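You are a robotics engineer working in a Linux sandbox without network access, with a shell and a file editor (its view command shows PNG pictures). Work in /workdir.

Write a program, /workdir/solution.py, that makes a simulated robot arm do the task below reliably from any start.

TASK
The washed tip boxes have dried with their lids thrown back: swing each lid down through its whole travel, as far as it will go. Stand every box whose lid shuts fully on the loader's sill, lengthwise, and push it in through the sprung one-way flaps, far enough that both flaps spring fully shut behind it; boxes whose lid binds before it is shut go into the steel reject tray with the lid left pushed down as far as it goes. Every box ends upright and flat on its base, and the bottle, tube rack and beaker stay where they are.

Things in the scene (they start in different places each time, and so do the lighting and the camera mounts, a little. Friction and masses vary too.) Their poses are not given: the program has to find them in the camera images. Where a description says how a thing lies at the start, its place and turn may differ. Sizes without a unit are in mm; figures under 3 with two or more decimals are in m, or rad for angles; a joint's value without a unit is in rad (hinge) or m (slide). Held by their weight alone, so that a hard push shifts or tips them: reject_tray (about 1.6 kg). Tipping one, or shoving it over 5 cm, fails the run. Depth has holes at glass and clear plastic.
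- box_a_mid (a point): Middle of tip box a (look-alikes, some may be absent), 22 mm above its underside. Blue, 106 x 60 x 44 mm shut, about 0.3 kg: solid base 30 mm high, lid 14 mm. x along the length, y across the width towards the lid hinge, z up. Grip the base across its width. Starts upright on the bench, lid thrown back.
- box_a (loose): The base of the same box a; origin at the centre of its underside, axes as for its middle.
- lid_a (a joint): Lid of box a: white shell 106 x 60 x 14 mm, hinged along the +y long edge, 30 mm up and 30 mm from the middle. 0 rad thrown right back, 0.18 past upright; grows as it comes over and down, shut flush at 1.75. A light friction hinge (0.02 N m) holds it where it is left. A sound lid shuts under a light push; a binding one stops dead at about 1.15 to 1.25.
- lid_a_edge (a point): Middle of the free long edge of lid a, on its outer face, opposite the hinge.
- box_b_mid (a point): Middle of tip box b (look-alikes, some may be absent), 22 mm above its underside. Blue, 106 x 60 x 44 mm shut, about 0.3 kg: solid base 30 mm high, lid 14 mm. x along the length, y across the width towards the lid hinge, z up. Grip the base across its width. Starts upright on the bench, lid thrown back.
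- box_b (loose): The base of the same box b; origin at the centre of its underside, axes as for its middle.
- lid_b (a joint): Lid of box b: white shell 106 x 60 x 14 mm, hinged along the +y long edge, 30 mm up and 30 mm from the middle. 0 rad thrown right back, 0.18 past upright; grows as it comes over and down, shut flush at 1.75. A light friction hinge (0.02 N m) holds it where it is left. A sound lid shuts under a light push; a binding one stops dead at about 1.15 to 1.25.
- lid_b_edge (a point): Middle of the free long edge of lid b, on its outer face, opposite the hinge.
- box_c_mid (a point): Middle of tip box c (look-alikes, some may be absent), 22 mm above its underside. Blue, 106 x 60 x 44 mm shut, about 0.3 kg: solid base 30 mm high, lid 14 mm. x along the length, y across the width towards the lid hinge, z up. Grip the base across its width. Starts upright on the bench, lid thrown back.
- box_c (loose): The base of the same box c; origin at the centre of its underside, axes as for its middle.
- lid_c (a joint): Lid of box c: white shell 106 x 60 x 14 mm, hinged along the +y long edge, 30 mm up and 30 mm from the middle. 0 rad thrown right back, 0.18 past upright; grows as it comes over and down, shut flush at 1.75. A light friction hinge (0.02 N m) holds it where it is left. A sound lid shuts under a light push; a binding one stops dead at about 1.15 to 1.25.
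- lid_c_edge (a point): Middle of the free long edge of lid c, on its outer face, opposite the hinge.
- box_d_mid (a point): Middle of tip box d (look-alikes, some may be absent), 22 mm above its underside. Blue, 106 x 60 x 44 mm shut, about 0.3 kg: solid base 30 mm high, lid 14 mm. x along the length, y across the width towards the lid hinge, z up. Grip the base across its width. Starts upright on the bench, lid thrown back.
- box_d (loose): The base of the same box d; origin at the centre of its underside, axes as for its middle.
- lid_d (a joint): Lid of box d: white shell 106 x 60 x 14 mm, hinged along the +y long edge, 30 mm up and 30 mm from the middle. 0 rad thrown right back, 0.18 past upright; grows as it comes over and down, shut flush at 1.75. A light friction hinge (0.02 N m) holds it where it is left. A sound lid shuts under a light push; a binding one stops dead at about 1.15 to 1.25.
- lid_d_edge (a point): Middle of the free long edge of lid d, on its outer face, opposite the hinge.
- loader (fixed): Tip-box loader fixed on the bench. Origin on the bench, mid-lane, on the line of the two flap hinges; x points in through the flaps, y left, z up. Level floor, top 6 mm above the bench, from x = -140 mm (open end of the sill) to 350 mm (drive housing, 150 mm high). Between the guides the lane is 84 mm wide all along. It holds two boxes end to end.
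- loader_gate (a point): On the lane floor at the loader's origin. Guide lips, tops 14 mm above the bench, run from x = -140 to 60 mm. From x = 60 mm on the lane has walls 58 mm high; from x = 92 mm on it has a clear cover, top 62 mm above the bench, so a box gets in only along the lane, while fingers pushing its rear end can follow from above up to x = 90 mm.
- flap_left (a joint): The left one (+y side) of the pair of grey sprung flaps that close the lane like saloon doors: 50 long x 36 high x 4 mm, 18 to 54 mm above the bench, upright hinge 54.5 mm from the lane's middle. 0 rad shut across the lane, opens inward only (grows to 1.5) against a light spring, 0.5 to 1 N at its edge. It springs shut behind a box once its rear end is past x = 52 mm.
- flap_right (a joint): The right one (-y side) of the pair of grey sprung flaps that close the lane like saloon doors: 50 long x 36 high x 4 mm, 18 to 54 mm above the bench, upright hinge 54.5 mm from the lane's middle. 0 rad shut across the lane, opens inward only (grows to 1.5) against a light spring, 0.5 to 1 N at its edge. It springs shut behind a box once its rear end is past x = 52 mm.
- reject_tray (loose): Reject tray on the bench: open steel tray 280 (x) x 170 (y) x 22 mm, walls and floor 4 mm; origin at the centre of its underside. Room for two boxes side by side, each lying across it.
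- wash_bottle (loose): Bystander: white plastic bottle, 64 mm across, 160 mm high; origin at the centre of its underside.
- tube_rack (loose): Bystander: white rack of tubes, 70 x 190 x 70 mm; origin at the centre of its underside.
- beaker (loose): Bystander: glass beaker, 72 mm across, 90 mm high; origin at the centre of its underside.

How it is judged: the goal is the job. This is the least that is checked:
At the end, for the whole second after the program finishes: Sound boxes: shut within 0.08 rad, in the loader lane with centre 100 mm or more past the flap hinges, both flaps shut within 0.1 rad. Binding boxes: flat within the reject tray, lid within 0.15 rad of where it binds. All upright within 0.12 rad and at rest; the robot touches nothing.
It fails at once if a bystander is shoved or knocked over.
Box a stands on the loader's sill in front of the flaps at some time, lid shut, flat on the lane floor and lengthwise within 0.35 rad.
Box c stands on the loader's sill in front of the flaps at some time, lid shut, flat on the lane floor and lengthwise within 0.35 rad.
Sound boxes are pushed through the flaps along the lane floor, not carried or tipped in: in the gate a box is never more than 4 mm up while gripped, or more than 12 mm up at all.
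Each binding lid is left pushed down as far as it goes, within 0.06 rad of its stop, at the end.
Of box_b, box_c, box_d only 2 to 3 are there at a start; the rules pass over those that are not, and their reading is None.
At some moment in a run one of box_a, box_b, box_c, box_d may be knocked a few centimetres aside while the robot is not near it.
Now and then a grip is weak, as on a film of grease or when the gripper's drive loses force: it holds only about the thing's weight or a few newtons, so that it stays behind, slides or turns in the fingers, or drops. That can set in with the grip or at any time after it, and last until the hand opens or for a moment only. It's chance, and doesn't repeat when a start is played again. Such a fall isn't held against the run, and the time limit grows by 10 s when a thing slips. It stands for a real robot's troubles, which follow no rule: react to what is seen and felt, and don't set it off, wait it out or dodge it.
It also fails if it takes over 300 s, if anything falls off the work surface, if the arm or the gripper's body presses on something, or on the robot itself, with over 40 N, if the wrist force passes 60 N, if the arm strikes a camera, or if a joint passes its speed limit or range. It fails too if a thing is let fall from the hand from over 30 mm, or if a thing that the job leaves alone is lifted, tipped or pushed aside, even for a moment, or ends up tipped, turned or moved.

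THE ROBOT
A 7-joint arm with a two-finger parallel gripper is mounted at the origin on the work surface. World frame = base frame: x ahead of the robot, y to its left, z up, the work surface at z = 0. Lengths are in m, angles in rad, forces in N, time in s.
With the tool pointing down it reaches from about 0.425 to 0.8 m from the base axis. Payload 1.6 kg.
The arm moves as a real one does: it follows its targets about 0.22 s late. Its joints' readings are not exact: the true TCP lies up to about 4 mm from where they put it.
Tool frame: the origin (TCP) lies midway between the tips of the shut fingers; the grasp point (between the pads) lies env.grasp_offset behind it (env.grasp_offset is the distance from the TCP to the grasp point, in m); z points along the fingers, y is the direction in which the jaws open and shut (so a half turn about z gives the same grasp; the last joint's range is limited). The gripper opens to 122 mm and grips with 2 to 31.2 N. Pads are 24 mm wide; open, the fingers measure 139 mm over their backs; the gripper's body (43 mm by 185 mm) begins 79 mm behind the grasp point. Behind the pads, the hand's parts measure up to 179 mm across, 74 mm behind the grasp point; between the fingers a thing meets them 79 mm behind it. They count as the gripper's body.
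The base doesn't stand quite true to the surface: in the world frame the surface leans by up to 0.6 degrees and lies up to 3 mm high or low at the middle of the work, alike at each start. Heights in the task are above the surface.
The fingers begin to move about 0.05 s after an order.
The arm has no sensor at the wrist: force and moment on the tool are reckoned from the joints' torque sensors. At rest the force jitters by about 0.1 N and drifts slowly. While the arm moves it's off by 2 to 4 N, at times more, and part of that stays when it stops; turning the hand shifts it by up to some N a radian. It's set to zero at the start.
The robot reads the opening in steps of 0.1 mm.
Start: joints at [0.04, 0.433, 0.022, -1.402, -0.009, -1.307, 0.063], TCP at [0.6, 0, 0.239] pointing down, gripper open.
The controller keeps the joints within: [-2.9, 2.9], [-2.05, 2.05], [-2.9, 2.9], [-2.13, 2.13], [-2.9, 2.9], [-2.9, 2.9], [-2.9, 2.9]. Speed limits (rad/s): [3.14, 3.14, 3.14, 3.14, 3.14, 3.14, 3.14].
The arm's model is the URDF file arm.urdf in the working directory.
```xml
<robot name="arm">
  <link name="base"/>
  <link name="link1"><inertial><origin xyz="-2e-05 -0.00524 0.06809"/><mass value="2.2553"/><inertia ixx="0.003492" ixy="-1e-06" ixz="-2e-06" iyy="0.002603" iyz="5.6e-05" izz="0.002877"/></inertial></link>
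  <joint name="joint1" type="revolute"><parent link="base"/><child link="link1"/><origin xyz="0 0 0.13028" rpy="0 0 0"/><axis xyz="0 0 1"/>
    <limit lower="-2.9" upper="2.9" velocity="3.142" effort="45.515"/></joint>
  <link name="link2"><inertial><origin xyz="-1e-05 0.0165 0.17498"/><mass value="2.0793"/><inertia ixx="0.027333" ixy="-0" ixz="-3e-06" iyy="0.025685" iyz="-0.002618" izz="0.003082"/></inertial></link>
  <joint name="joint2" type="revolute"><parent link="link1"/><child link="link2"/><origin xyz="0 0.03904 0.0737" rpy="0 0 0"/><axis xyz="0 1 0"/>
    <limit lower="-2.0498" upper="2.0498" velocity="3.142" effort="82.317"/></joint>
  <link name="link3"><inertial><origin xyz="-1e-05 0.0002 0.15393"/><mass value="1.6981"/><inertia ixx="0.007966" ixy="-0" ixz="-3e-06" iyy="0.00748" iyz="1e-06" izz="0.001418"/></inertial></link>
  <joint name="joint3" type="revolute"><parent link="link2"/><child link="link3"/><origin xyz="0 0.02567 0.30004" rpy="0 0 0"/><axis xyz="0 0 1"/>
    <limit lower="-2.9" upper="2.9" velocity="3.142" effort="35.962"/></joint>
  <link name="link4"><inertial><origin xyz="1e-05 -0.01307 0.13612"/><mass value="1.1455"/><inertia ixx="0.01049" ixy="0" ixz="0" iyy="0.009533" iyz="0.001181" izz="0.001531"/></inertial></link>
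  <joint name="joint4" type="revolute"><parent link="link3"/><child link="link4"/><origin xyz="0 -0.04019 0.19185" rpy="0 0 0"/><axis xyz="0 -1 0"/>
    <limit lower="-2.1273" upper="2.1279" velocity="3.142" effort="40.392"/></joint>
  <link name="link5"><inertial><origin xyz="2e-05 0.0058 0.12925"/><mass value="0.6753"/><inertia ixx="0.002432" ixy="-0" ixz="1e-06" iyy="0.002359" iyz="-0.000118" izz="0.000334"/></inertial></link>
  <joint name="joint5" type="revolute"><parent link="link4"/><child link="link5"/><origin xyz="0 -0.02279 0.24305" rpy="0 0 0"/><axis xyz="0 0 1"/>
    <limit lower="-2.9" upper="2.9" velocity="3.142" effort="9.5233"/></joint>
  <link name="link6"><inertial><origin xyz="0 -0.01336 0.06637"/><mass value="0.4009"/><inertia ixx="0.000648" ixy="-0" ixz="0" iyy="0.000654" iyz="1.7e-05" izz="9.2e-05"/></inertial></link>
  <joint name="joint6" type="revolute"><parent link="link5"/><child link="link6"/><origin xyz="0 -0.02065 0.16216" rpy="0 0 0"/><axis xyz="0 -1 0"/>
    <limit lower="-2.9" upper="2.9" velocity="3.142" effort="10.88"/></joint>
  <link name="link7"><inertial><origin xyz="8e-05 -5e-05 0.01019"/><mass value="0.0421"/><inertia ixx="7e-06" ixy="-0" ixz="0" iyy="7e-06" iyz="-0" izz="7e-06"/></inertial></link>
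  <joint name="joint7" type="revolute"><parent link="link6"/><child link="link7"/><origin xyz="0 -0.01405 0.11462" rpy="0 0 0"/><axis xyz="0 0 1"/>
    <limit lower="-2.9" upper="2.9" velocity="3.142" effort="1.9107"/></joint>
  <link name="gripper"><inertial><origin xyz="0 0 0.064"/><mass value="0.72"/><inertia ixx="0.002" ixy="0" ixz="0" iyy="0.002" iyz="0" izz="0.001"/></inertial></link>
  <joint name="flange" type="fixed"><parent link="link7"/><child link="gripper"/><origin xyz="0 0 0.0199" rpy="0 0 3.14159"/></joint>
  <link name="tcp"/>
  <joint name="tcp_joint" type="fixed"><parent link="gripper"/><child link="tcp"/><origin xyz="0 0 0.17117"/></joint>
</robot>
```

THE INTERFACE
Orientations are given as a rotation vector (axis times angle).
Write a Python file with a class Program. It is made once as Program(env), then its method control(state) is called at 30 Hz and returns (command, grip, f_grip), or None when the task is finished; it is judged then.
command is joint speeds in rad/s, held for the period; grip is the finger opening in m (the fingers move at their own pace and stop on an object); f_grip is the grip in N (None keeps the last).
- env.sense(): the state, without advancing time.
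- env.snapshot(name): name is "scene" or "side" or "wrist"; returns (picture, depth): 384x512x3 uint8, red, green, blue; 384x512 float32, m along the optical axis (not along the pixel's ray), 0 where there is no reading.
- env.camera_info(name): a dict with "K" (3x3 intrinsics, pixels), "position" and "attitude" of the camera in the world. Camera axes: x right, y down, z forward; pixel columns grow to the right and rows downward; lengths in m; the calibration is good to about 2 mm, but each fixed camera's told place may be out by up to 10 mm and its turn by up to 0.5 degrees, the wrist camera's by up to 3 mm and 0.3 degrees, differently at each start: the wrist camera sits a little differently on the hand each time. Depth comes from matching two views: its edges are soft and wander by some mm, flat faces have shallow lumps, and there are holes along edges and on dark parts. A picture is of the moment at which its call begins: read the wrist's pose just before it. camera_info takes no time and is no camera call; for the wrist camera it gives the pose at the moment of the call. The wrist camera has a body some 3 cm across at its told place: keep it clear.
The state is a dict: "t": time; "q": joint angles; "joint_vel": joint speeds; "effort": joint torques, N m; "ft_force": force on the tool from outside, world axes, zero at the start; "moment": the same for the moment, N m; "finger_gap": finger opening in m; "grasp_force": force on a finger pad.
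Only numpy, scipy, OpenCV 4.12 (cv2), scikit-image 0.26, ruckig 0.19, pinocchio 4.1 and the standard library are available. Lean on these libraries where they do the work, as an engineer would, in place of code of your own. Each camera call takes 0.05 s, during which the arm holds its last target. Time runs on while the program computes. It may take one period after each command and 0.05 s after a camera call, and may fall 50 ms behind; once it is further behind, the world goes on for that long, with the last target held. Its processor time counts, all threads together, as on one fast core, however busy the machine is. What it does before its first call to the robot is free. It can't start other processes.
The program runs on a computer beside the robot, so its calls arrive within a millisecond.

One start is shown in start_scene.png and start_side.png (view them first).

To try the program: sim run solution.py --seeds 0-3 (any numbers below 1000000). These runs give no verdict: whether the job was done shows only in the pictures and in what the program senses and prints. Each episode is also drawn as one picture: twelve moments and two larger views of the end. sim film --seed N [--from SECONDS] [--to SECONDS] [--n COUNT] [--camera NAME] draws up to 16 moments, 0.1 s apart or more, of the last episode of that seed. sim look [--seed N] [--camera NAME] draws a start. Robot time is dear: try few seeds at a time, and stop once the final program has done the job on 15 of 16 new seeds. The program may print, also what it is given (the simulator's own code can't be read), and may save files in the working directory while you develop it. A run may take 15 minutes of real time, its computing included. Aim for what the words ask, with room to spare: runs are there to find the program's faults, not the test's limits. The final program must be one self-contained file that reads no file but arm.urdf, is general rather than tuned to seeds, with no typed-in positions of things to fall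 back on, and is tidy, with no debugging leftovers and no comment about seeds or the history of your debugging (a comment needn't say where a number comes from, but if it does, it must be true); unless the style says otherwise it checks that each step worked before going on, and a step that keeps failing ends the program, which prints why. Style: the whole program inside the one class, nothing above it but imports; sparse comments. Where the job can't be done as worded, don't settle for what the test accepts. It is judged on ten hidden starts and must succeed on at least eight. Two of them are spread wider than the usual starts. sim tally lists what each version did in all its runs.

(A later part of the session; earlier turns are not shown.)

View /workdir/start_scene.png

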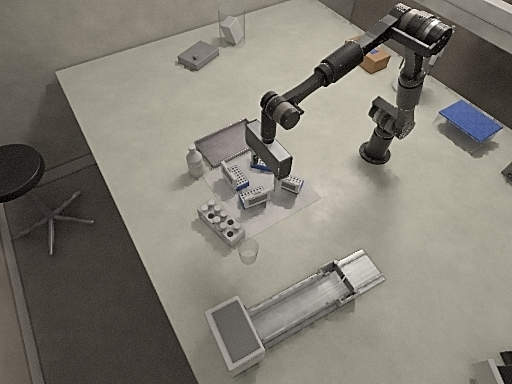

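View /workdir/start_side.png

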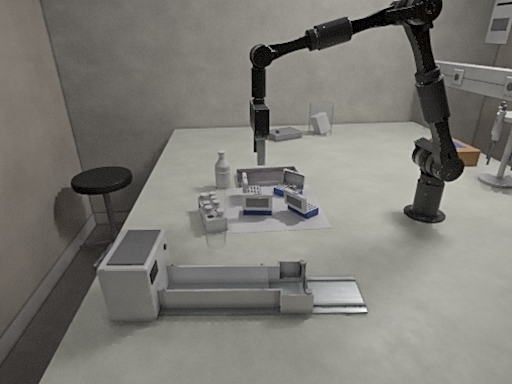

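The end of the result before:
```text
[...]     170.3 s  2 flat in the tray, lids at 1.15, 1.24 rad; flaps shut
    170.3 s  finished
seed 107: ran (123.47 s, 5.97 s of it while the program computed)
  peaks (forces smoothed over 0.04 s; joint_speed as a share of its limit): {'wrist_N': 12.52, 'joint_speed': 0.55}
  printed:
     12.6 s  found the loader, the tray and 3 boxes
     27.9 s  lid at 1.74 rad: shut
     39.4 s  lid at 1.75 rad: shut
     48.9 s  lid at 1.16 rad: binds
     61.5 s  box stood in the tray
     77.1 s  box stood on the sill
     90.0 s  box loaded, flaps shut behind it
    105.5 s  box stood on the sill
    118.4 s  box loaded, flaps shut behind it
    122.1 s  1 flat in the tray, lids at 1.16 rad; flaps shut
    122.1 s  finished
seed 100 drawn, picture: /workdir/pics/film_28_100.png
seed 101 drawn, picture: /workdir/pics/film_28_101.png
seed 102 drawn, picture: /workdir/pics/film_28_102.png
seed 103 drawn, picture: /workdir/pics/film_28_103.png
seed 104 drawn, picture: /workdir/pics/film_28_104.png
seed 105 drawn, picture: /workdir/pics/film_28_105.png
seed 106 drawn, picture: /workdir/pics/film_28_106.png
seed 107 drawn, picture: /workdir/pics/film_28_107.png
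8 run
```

```bash
cd /workdir; sim run solution.py --seeds 108-115
cat > dev/ends.py <<'E'
import sys,glob,cv2,numpy as np
rows=[]
for s in range(int(sys.argv[1]),int(sys.argv[2])+1):
    im=cv2.imread(sorted(glob.glob('pics/film_*_%d.png'%s))[-1])
    a=cv2.resize(im[50:225,60:260],(514,450),interpolation=cv2.INTER_CUBIC); b=cv2.resize(im[500:675,960:1160],(514,450),interpolation=cv2.INTER_CUBIC)
    r=np.hstack([a,b,im[675:1125,80:520],im[675:1125,640:1120]]); cv2.putText(r,str(s),(5,30),0,1,(0,255,255),2); rows.append(r)
cv2.imwrite(sys.argv[3],np.vstack(rows))
E
for k in 0 1 2 3; do python dev/ends.py $((100+4*k)) $((103+4*k)) dev/e$k.png; done
```

View /workdir/dev/e0.png

View /workdir/dev/e1.png

```text
seed 108: ran (171.47 s, 7.82 s of it while the program computed)
  peaks (forces smoothed over 0.04 s; joint_speed as a share of its limit): {'wrist_N': 13.2, 'joint_speed': 0.55}
  printed:
     12.6 s  found the loader, the tray and 4 boxes
     25.4 s  lid at 1.16 rad: binds
     34.8 s  lid at 1.26 rad: binds
     46.6 s  lid at 1.74 rad: shut
     57.3 s  lid at 1.75 rad: shut
     58.9 s  a box has moved: searching
     76.3 s  lid at 1.25 rad: binds
     91.0 s  box stood in the tray
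    106.2 s  box stood on the sill
    119.2 s  box loaded, flaps shut behind it
    134.2 s  box stood on the sill
    147.2 s  box loaded, flaps shut behind it
    161.7 s  box stood in the tray
    170.1 s  2 flat in the tray, lids at 1.15, 1.25 rad; flaps shut
    170.1 s  finished
seed 109: ran (149.77 s, 6.21 s of it while the program computed)
  peaks (forces smoothed over 0.04 s; joint_speed as a share of its limit): {'wrist_N': 12.94, 'joint_speed': 0.55}
  printed:
     12.8 s  found the loader, the tray and 4 boxes
     27.7 s  lid at 1.74 rad: shut
     37.1 s  lid at 1.25 rad: binds
     48.0 s  lid at 1.74 rad: shut
     57.5 s  lid at 1.15 rad: binds
     71.0 s  box stood in the tray
     86.0 s  box stood on the sill
     98.9 s  box loaded, flaps shut behind it
    114.3 s  box stood in the tray
    130.6 s  box stood on the sill
    143.4 s  box loaded, flaps shut behind it
    148.4 s  2 flat in the tray, lids at 1.16, 1.25 rad; flaps shut
    148.4 s  finished
seed 110: ran (150.84 s, 6.11 s of it while the program computed)
  peaks (forces smoothed over 0.04 s; joint_speed as a share of its limit): {'wrist_N': 11.54, 'joint_speed': 0.55}
  printed:
     12.7 s  found the loader, the tray and 4 boxes
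     27.9 s  lid at 1.75 rad: shut
     37.5 s  lid at 1.25 rad: binds
     46.9 s  lid at 1.15 rad: binds
     57.8 s  lid at 1.75 rad: shut
     71.0 s  box stood in the tray
     87.1 s  box stood on the sill
    100.0 s  box loaded, flaps shut behind it
    115.0 s  box stood in the tray
    131.4 s  box stood on the sill
    144.2 s  box loaded, flaps shut behind it
    149.5 s  2 flat in the tray, lids at 1.25, 1.15 rad; flaps shut
    149.5 s  finished
seed 111: ran (131.7 s, 7.15 s of it while the program computed)
  peaks (forces smoothed over 0.04 s; joint_speed as a share of its limit): {'wrist_N': 12.82, 'joint_speed': 0.56}
  printed:
     12.7 s  found the loader, the tray and 3 boxes
     27.3 s  lid at 1.75 rad: shut
     28.7 s  a box has moved: searching
     49.1 s  lid at 1.75 rad: shut
     59.1 s  lid at 1.25 rad: binds
     71.1 s  box stood on the sill
     83.9 s  box loaded, flaps shut behind it
     98.0 s  box stood in the tray
    113.9 s  box stood on the sill
    126.8 s  box loaded, flaps shut behind it
    130.3 s  1 flat in the tray, lids at 1.25 rad; flaps shut
    130.3 s  finished
seed 112: ran (114.34 s, 5.49 s of it while the program computed)
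  peaks (forces smoothed over 0.04 s; joint_speed as a share of its limit): {'wrist_N': 12.33, 'joint_speed': 0.55}
  printed:
     12.6 s  found the loader, the tray and 3 boxes
     26.3 s  lid at 1.25 rad: binds
     37.3 s  lid at 1.75 rad: shut
     47.2 s  lid at 1.16 rad: binds
     60.0 s  box stood in the tray
     77.1 s  box stood on the sill
     90.0 s  box loaded, flaps shut behind it
    104.3 s  box stood in the tray
    113.0 s  2 flat in the tray, lids at 1.25, 1.17 rad; flaps shut
    113.0 s  finished
seed 113: ran (112.42 s, 5.62 s of it while the program computed)
  peaks (forces smoothed over 0.04 s; joint_speed as a share of its limit): {'wrist_N': 10.7, 'joint_speed': 0.55}
  printed:
     12.7 s  found the loader, the tray and 3 boxes
     28.0 s  lid at 1.75 rad: shut
     37.1 s  lid at 1.15 rad: binds
     46.6 s  lid at 1.26 rad: binds
     59.3 s  box stood on the sill
     72.2 s  box loaded, flaps shut behind it
     86.9 s  box stood in the tray
    103.1 s  box stood in the tray
    111.1 s  2 flat in the tray, lids at 1.16, 1.26 rad; flaps shut
    111.1 s  finished
seed 114: ran (148.22 s, 6.17 s of it while the program computed)
  peaks (forces smoothed over 0.04 s; joint_speed as a share of its limit): {'wrist_N': 12.04, 'joint_speed': 0.55}
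  printed:
     12.6 s  found the loader, the tray and 4 boxes
     27.1 s  lid at 1.75 rad: shut
     35.9 s  lid at 1.15 rad: binds
     47.6 s  lid at 1.75 rad: shut
     57.1 s  lid at 1.25 rad: binds
     69.5 s  box stood in the tray
     84.9 s  box stood on the sill
     97.8 s  box loaded, flaps shut behind it
    112.5 s  box stood in the tray
    128.8 s  box stood on the sill
    141.7 s  box loaded, flaps shut behind it
    146.9 s  2 flat in the tray, lids at 1.26, 1.16 rad; flaps shut
    146.9 s  finished
seed 115: ran (133.82 s, 7.88 s of it while the program computed)
  peaks (forces smoothed over 0.04 s; joint_speed as a share of its limit): {'wrist_N': 12.37, 'joint_speed': 0.55}
  printed:
     19.6 s  found the loader, the tray and 3 boxes
     33.9 s  lid at 1.15 rad: binds
     42.9 s  lid at 1.25 rad: binds
     44.0 s  a box has moved: searching
     70.5 s  lid at 1.75 rad: shut
     83.7 s  box stood in the tray
     99.6 s  box stood in the tray
    115.1 s  box stood on the sill
    128.0 s  box loaded, flaps shut behind it
    132.5 s  2 flat in the tray, lids at 1.15, 1.26 rad; flaps shut
    132.5 s  finished
seed 108 drawn, picture: /workdir/pics/film_36_108.png
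seed 109 drawn, picture: /workdir/pics/film_36_109.png
seed 110 drawn, picture: /workdir/pics/film_36_110.png
seed 111 drawn, picture: /workdir/pics/film_36_111.png
seed 112 drawn, picture: /workdir/pics/film_36_112.png
seed 113 drawn, picture: /workdir/pics/film_36_113.png
seed 114 drawn, picture: /workdir/pics/film_36_114.png
seed 115 drawn, picture: /workdir/pics/film_36_115.png
8 run
```

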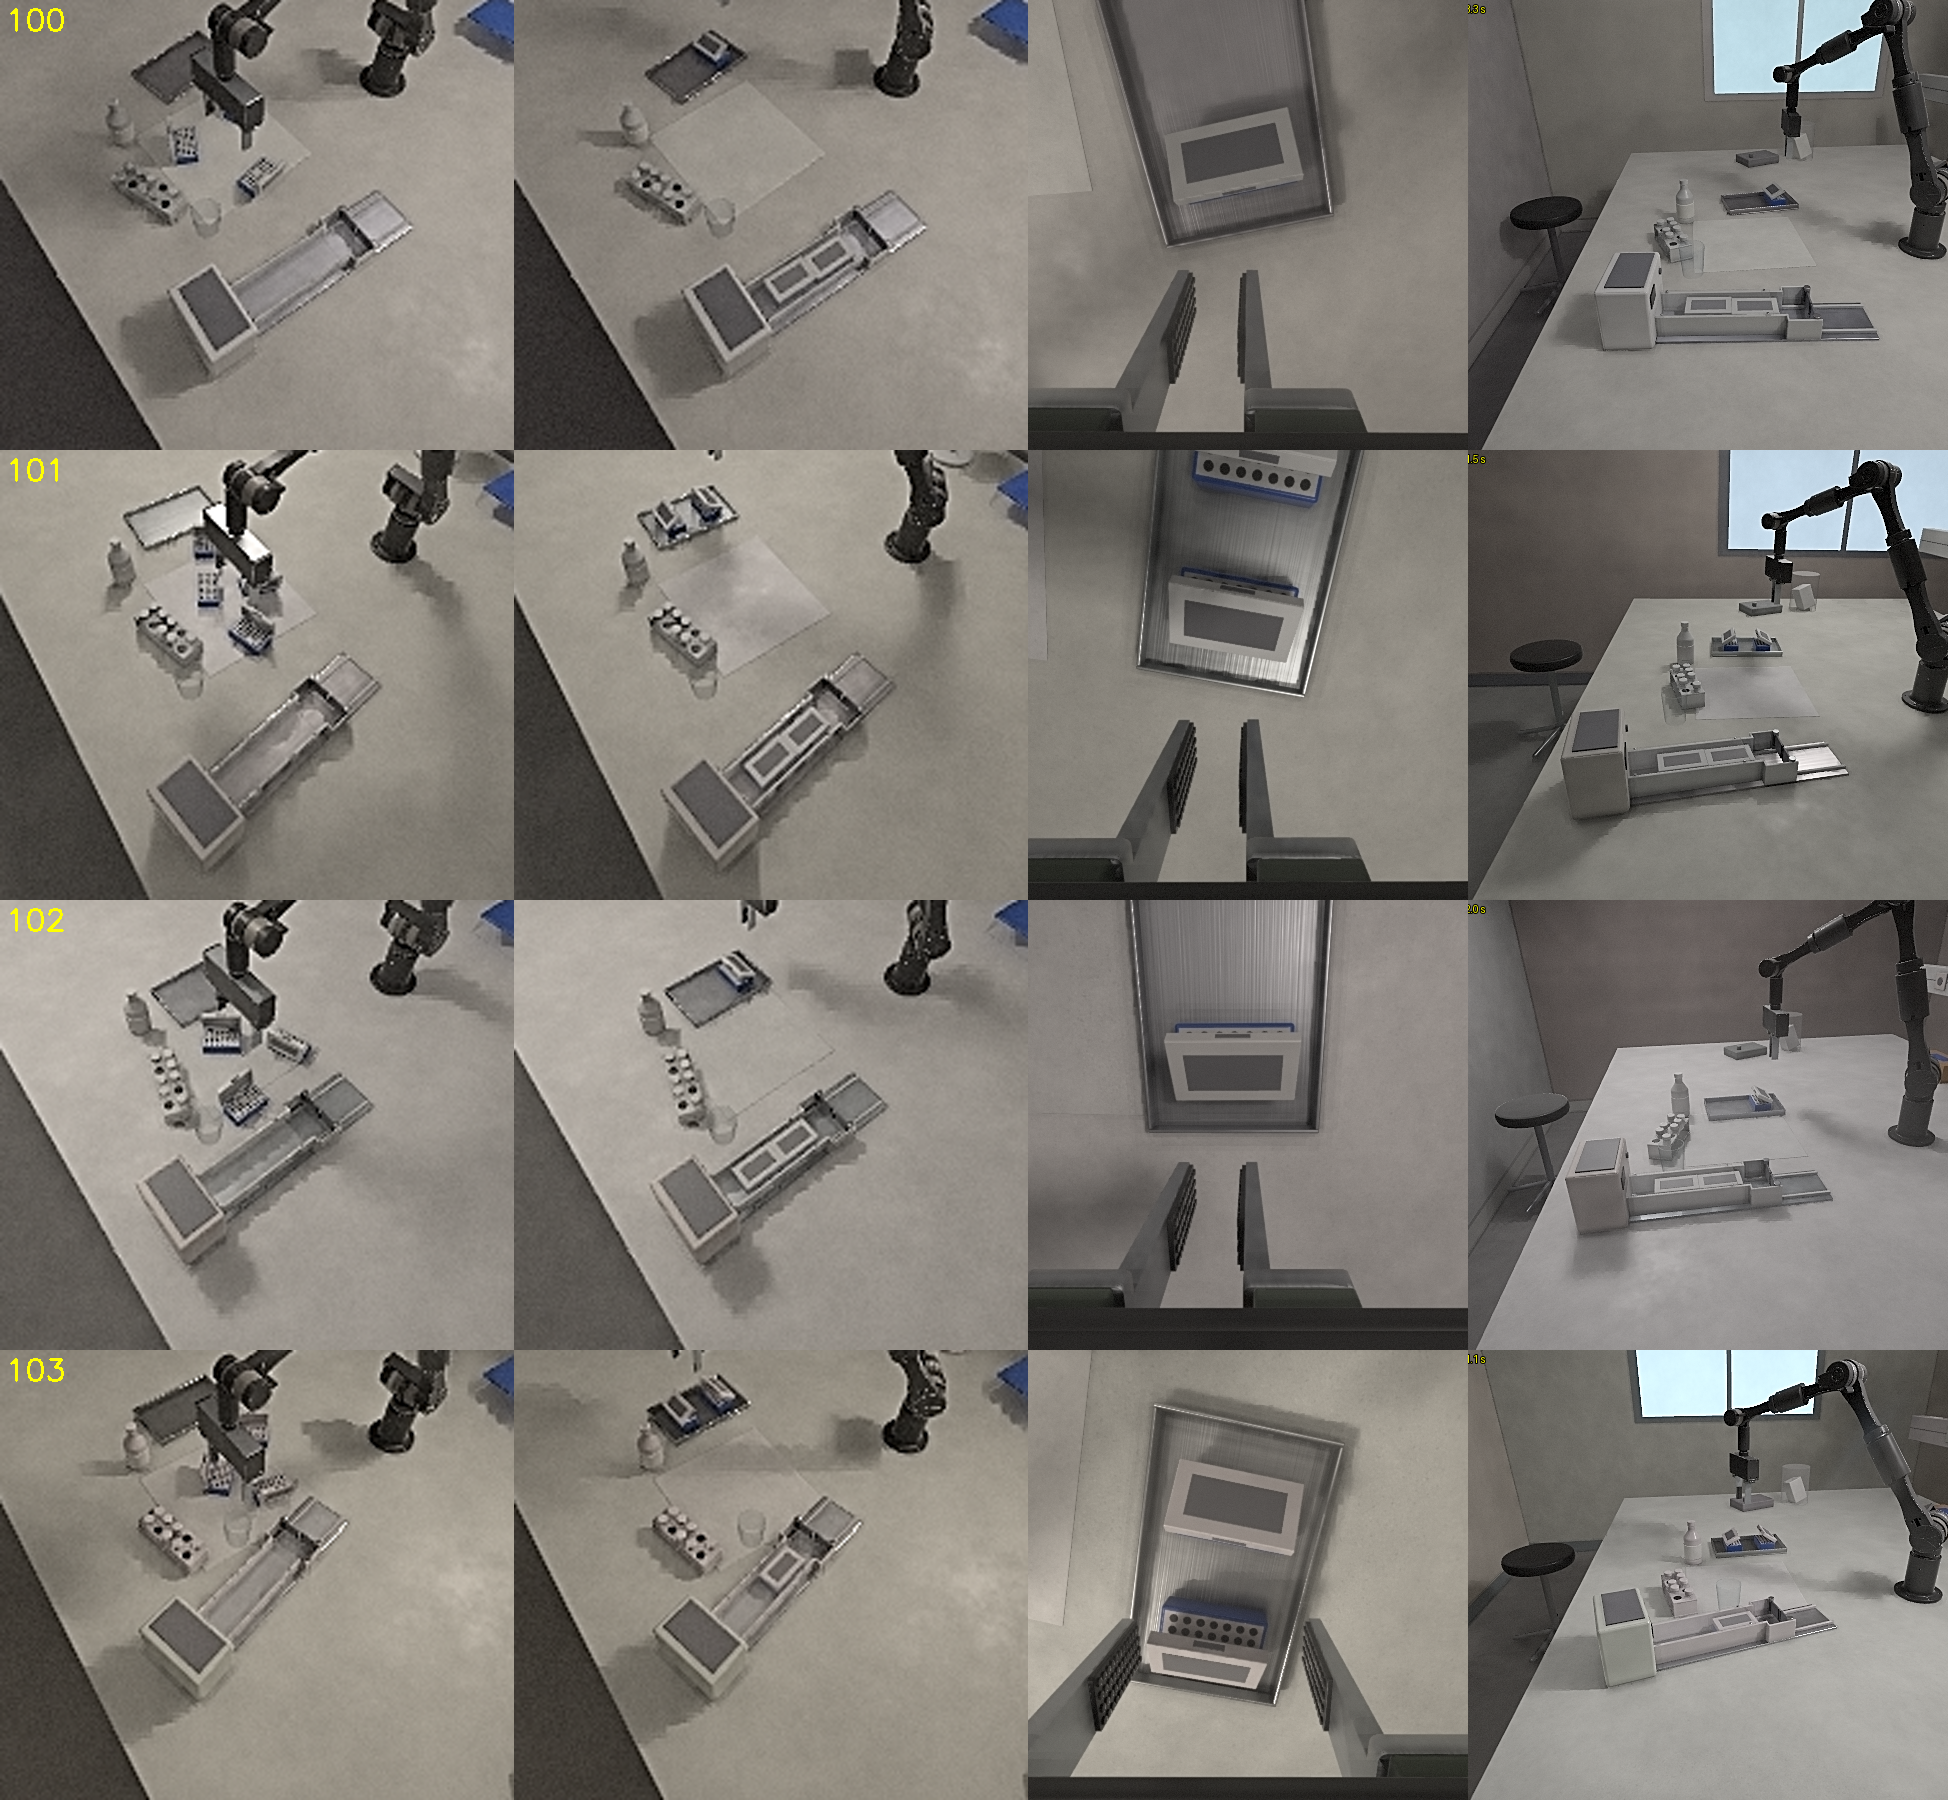

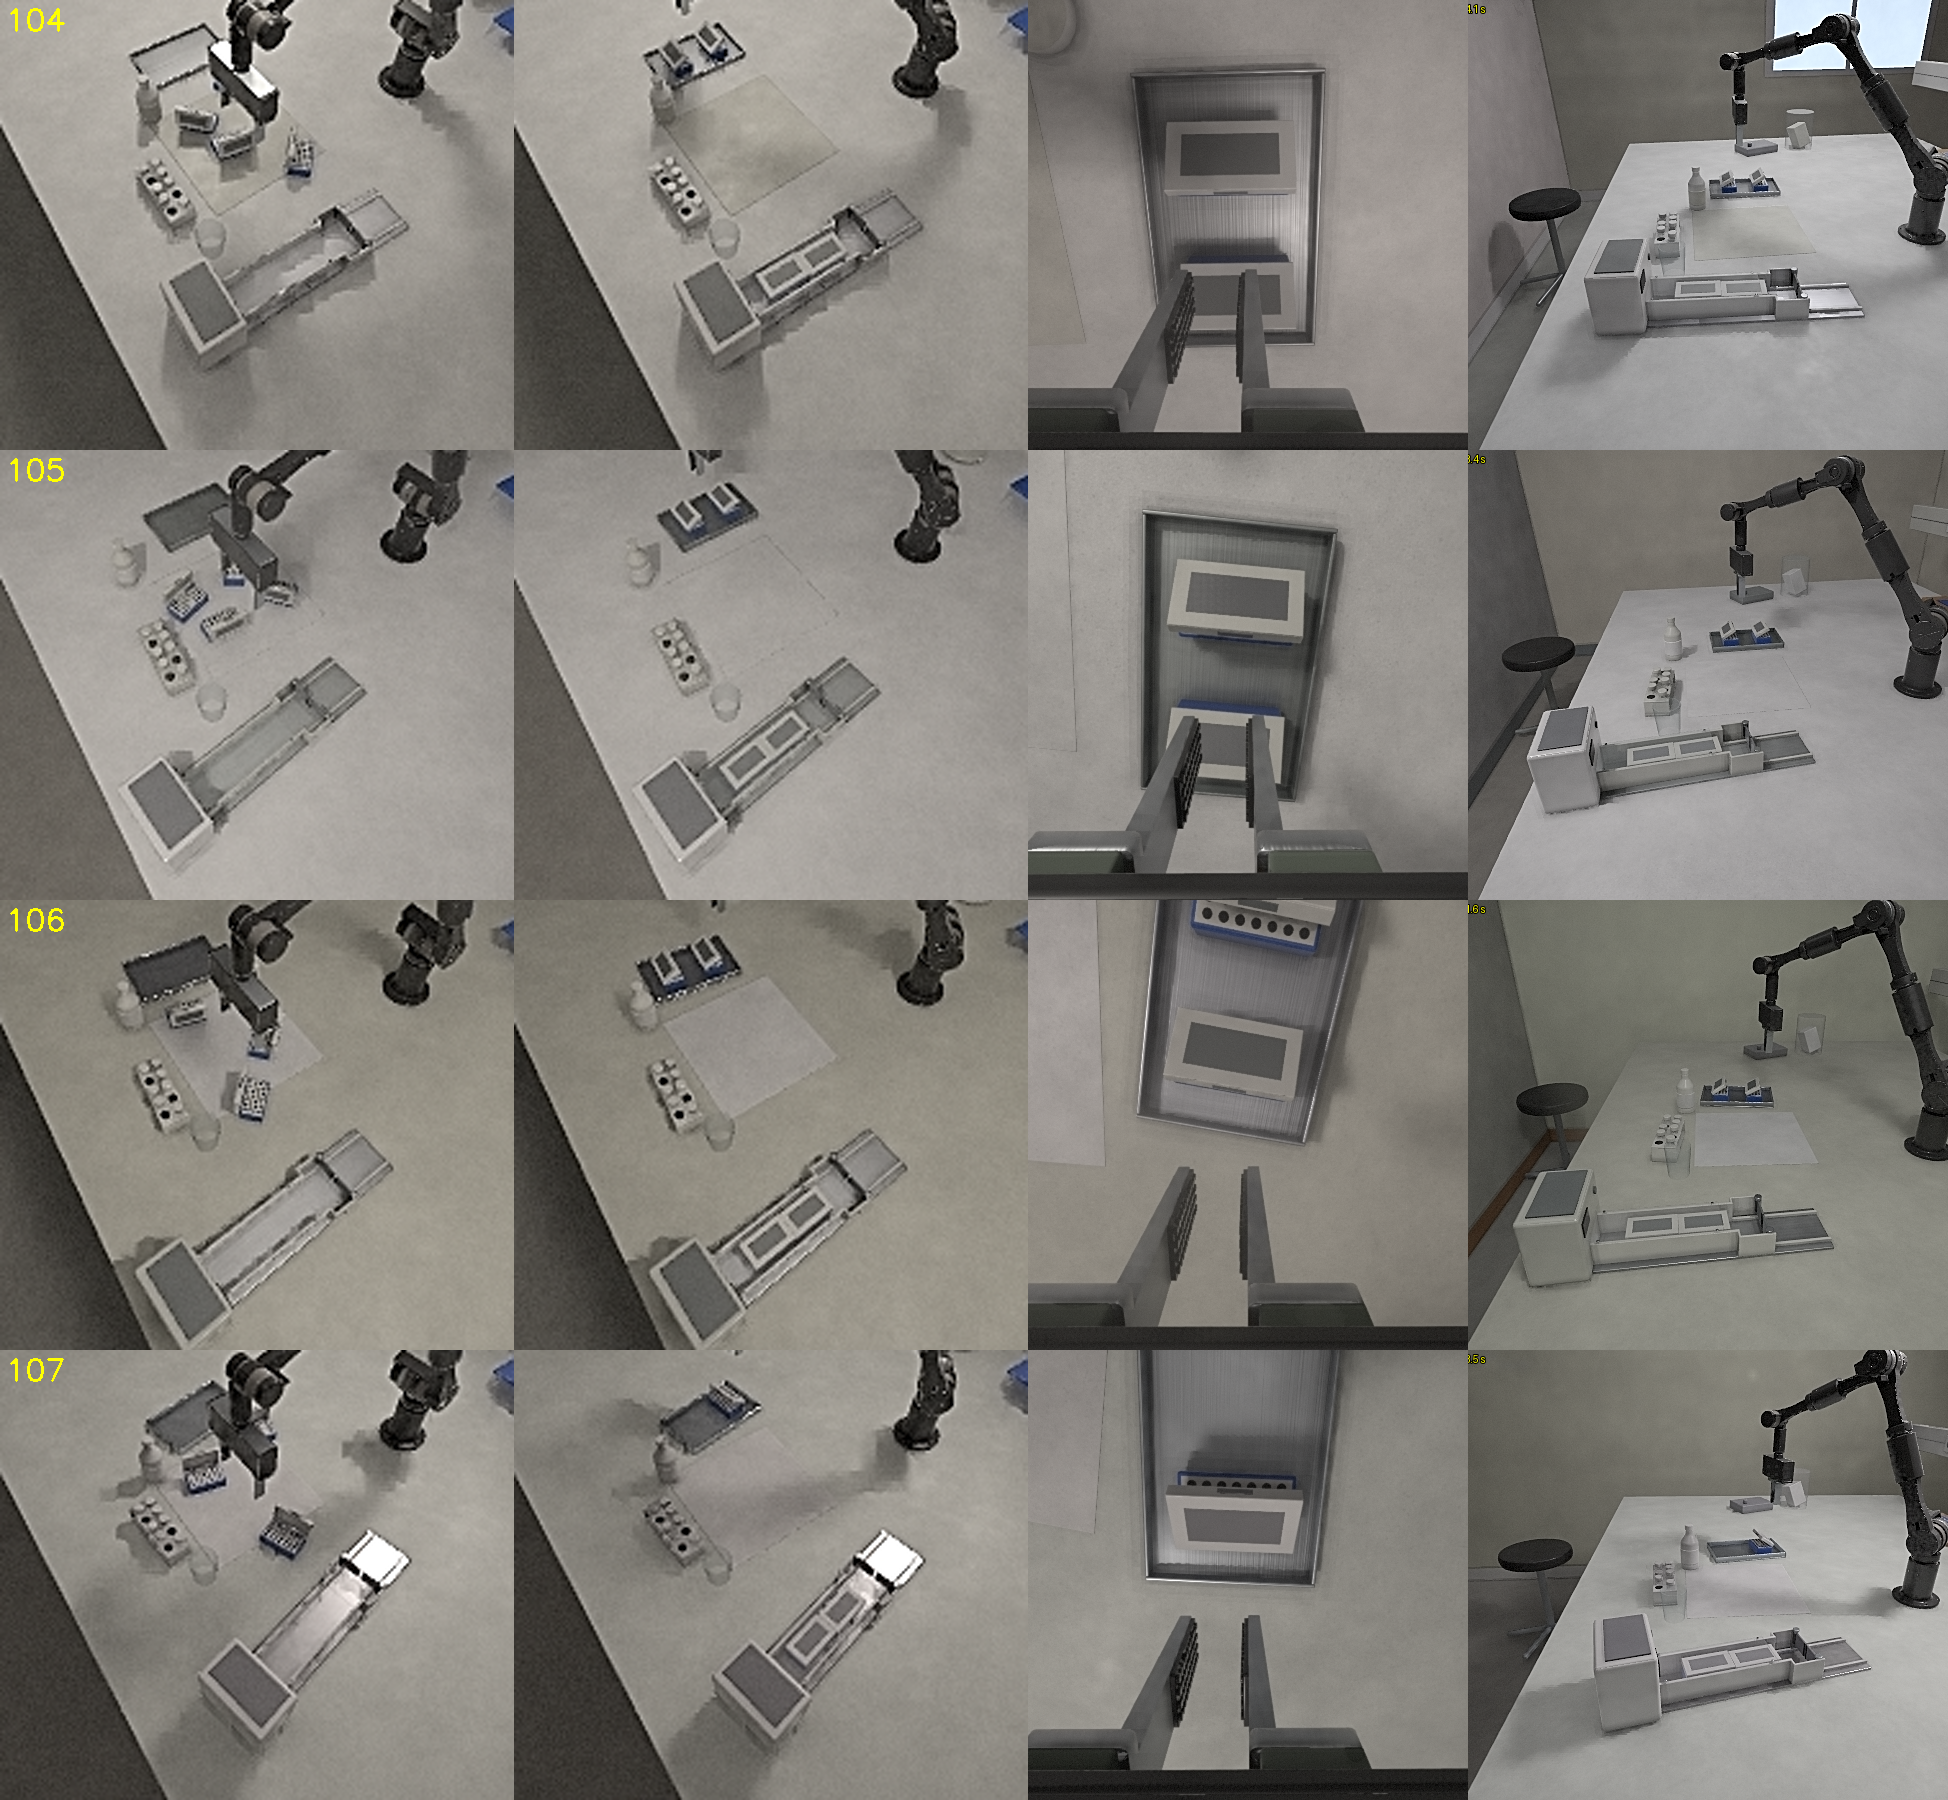

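View /workdir/dev/e2.png

View /workdir/dev/e3.png

```bash
cd /workdir; md5sum solution.py; sim tally; grep -n -i -e seed -e debug -e pickle -e 'open(' solution.py
```

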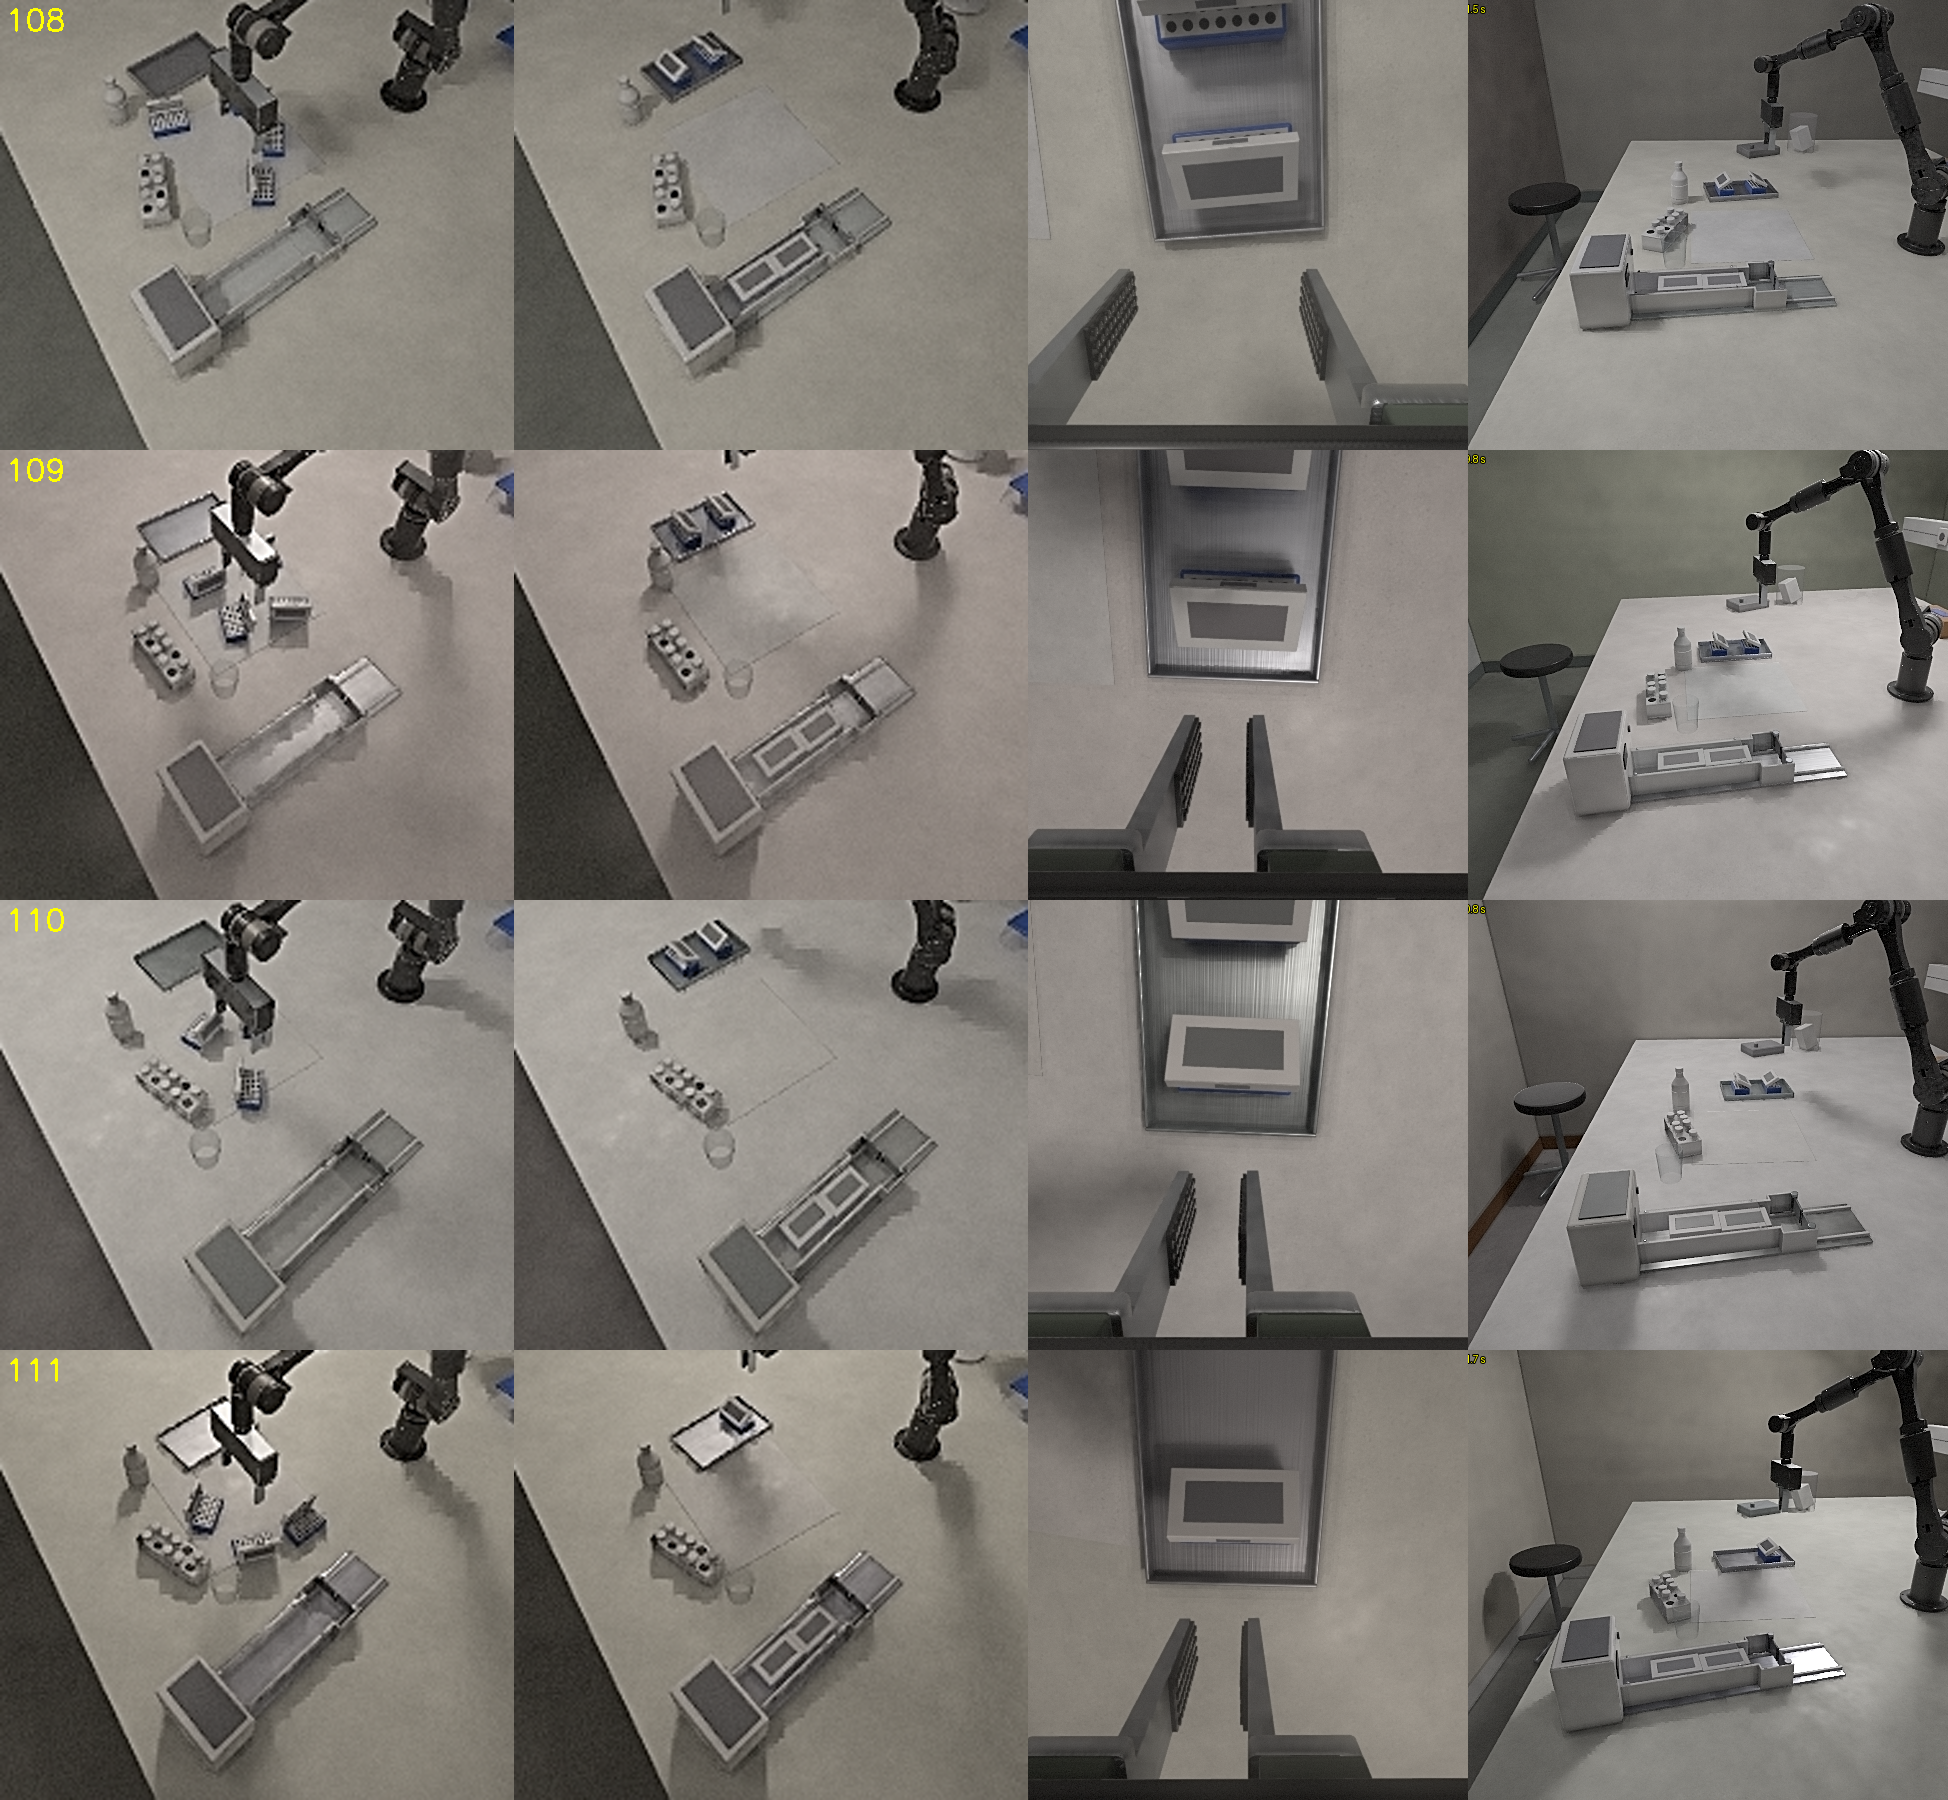

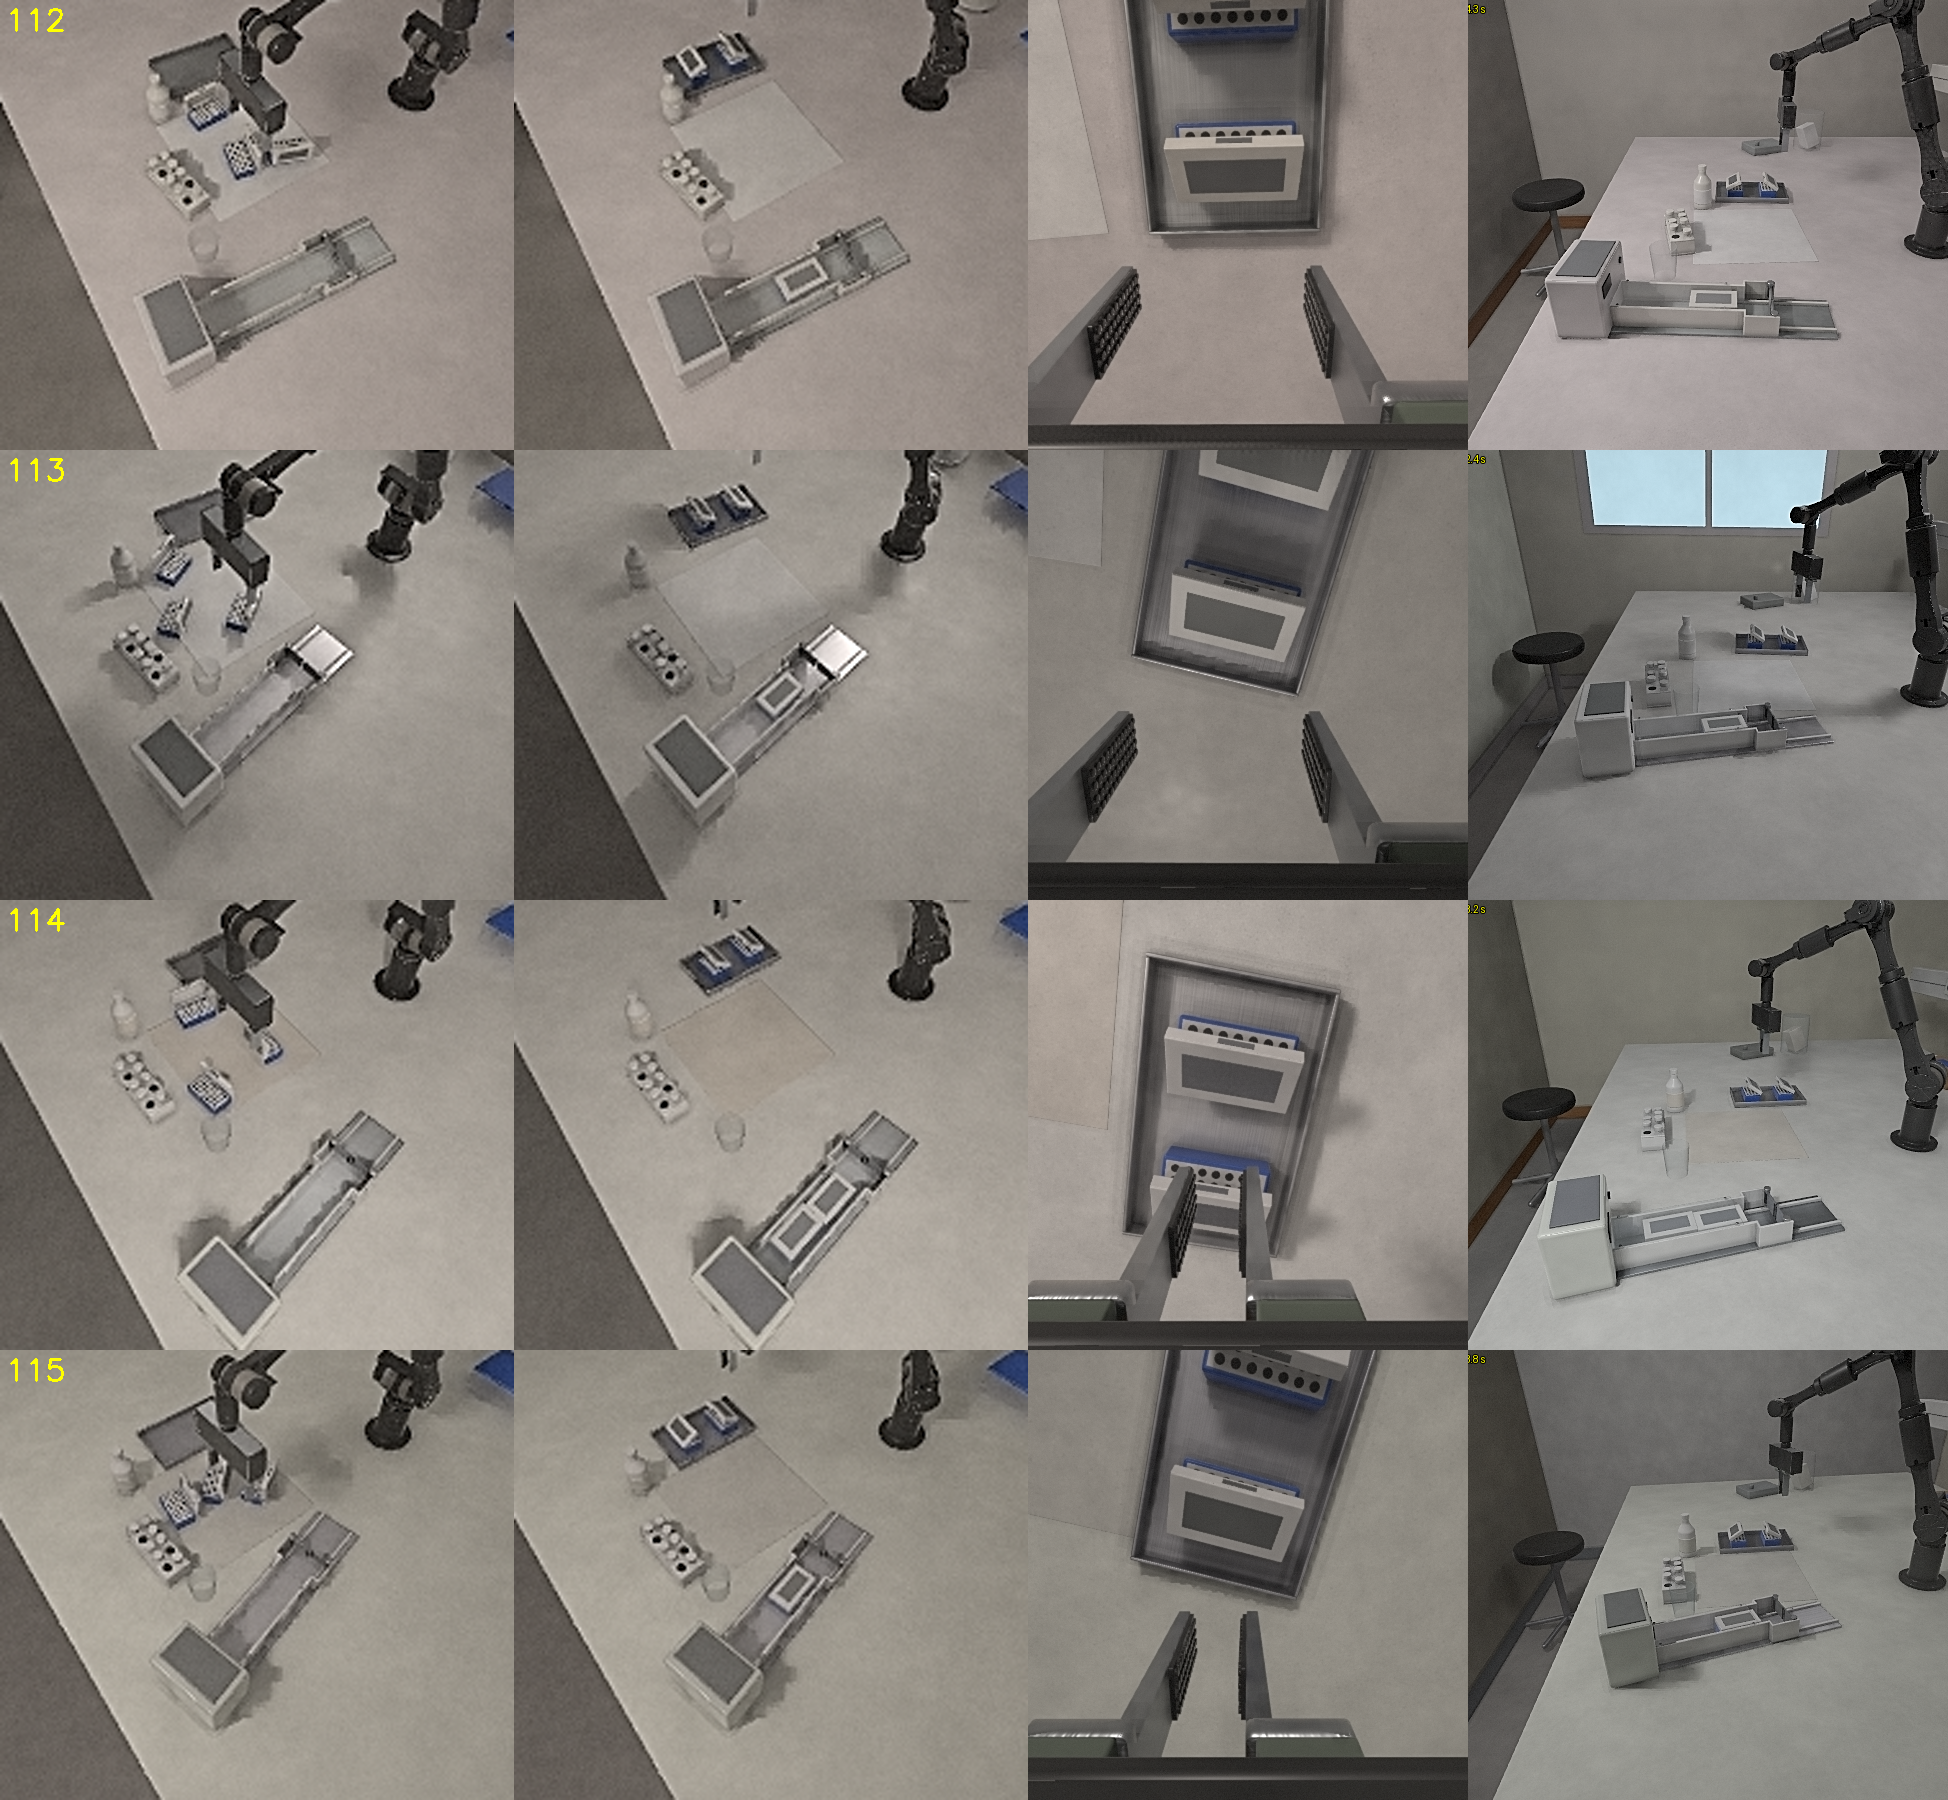

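```text
67537e46a0b65f346d88a03a2d4fed9c  solution.py
version 1, dev/probe0.py: 1 runs, on seeds 1; peak wrist force 0 N, highest fall 0 mm, largest shift of a thing to be left alone 0 mm
version 2, dev/probe1.py: 4 runs, on seeds 0-3; peak wrist force 1 N, highest fall 0 mm, largest shift of a thing to be left alone 0 mm
version 3, dev/d.py: 1 runs, on seeds 0; peak wrist force 12 N, highest fall 0 mm, largest shift of a thing to be left alone 0 mm
version 4, dev/d.py: 3 runs, on seeds 1-3; peak wrist force 13 N, highest fall 0 mm, largest shift of a thing to be left alone 0 mm
version 5, dev/di.py: 2 runs, on seeds 0-1; peak wrist force 25 N, highest fall 17 mm, largest shift of a thing to be left alone 0 mm
version 6, dev/de.py: 1 runs, on seeds 4; peak wrist force 50 N, highest fall 0 mm, largest shift of a thing to be left alone 0 mm
version 7, dev/di.py: 2 runs, on seeds 5-6; peak wrist force 44 N, highest fall 32 mm, largest shift of a thing to be left alone 0 mm
version 8, dev/di.py: 4 runs, on seeds 4-7; peak wrist force 14 N, highest fall 60 mm, largest shift of a thing to be left alone 0 mm
version 9, dev/di.py: 2 runs, on seeds 4,7; peak wrist force 16 N, highest fall 20 mm, largest shift of a thing to be left alone 0 mm
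version 10, solution.py as it stands: 16 runs, on seeds 100-115; peak wrist force 14 N, highest fall 0 mm, largest shift of a thing to be left alone 0 mm
```

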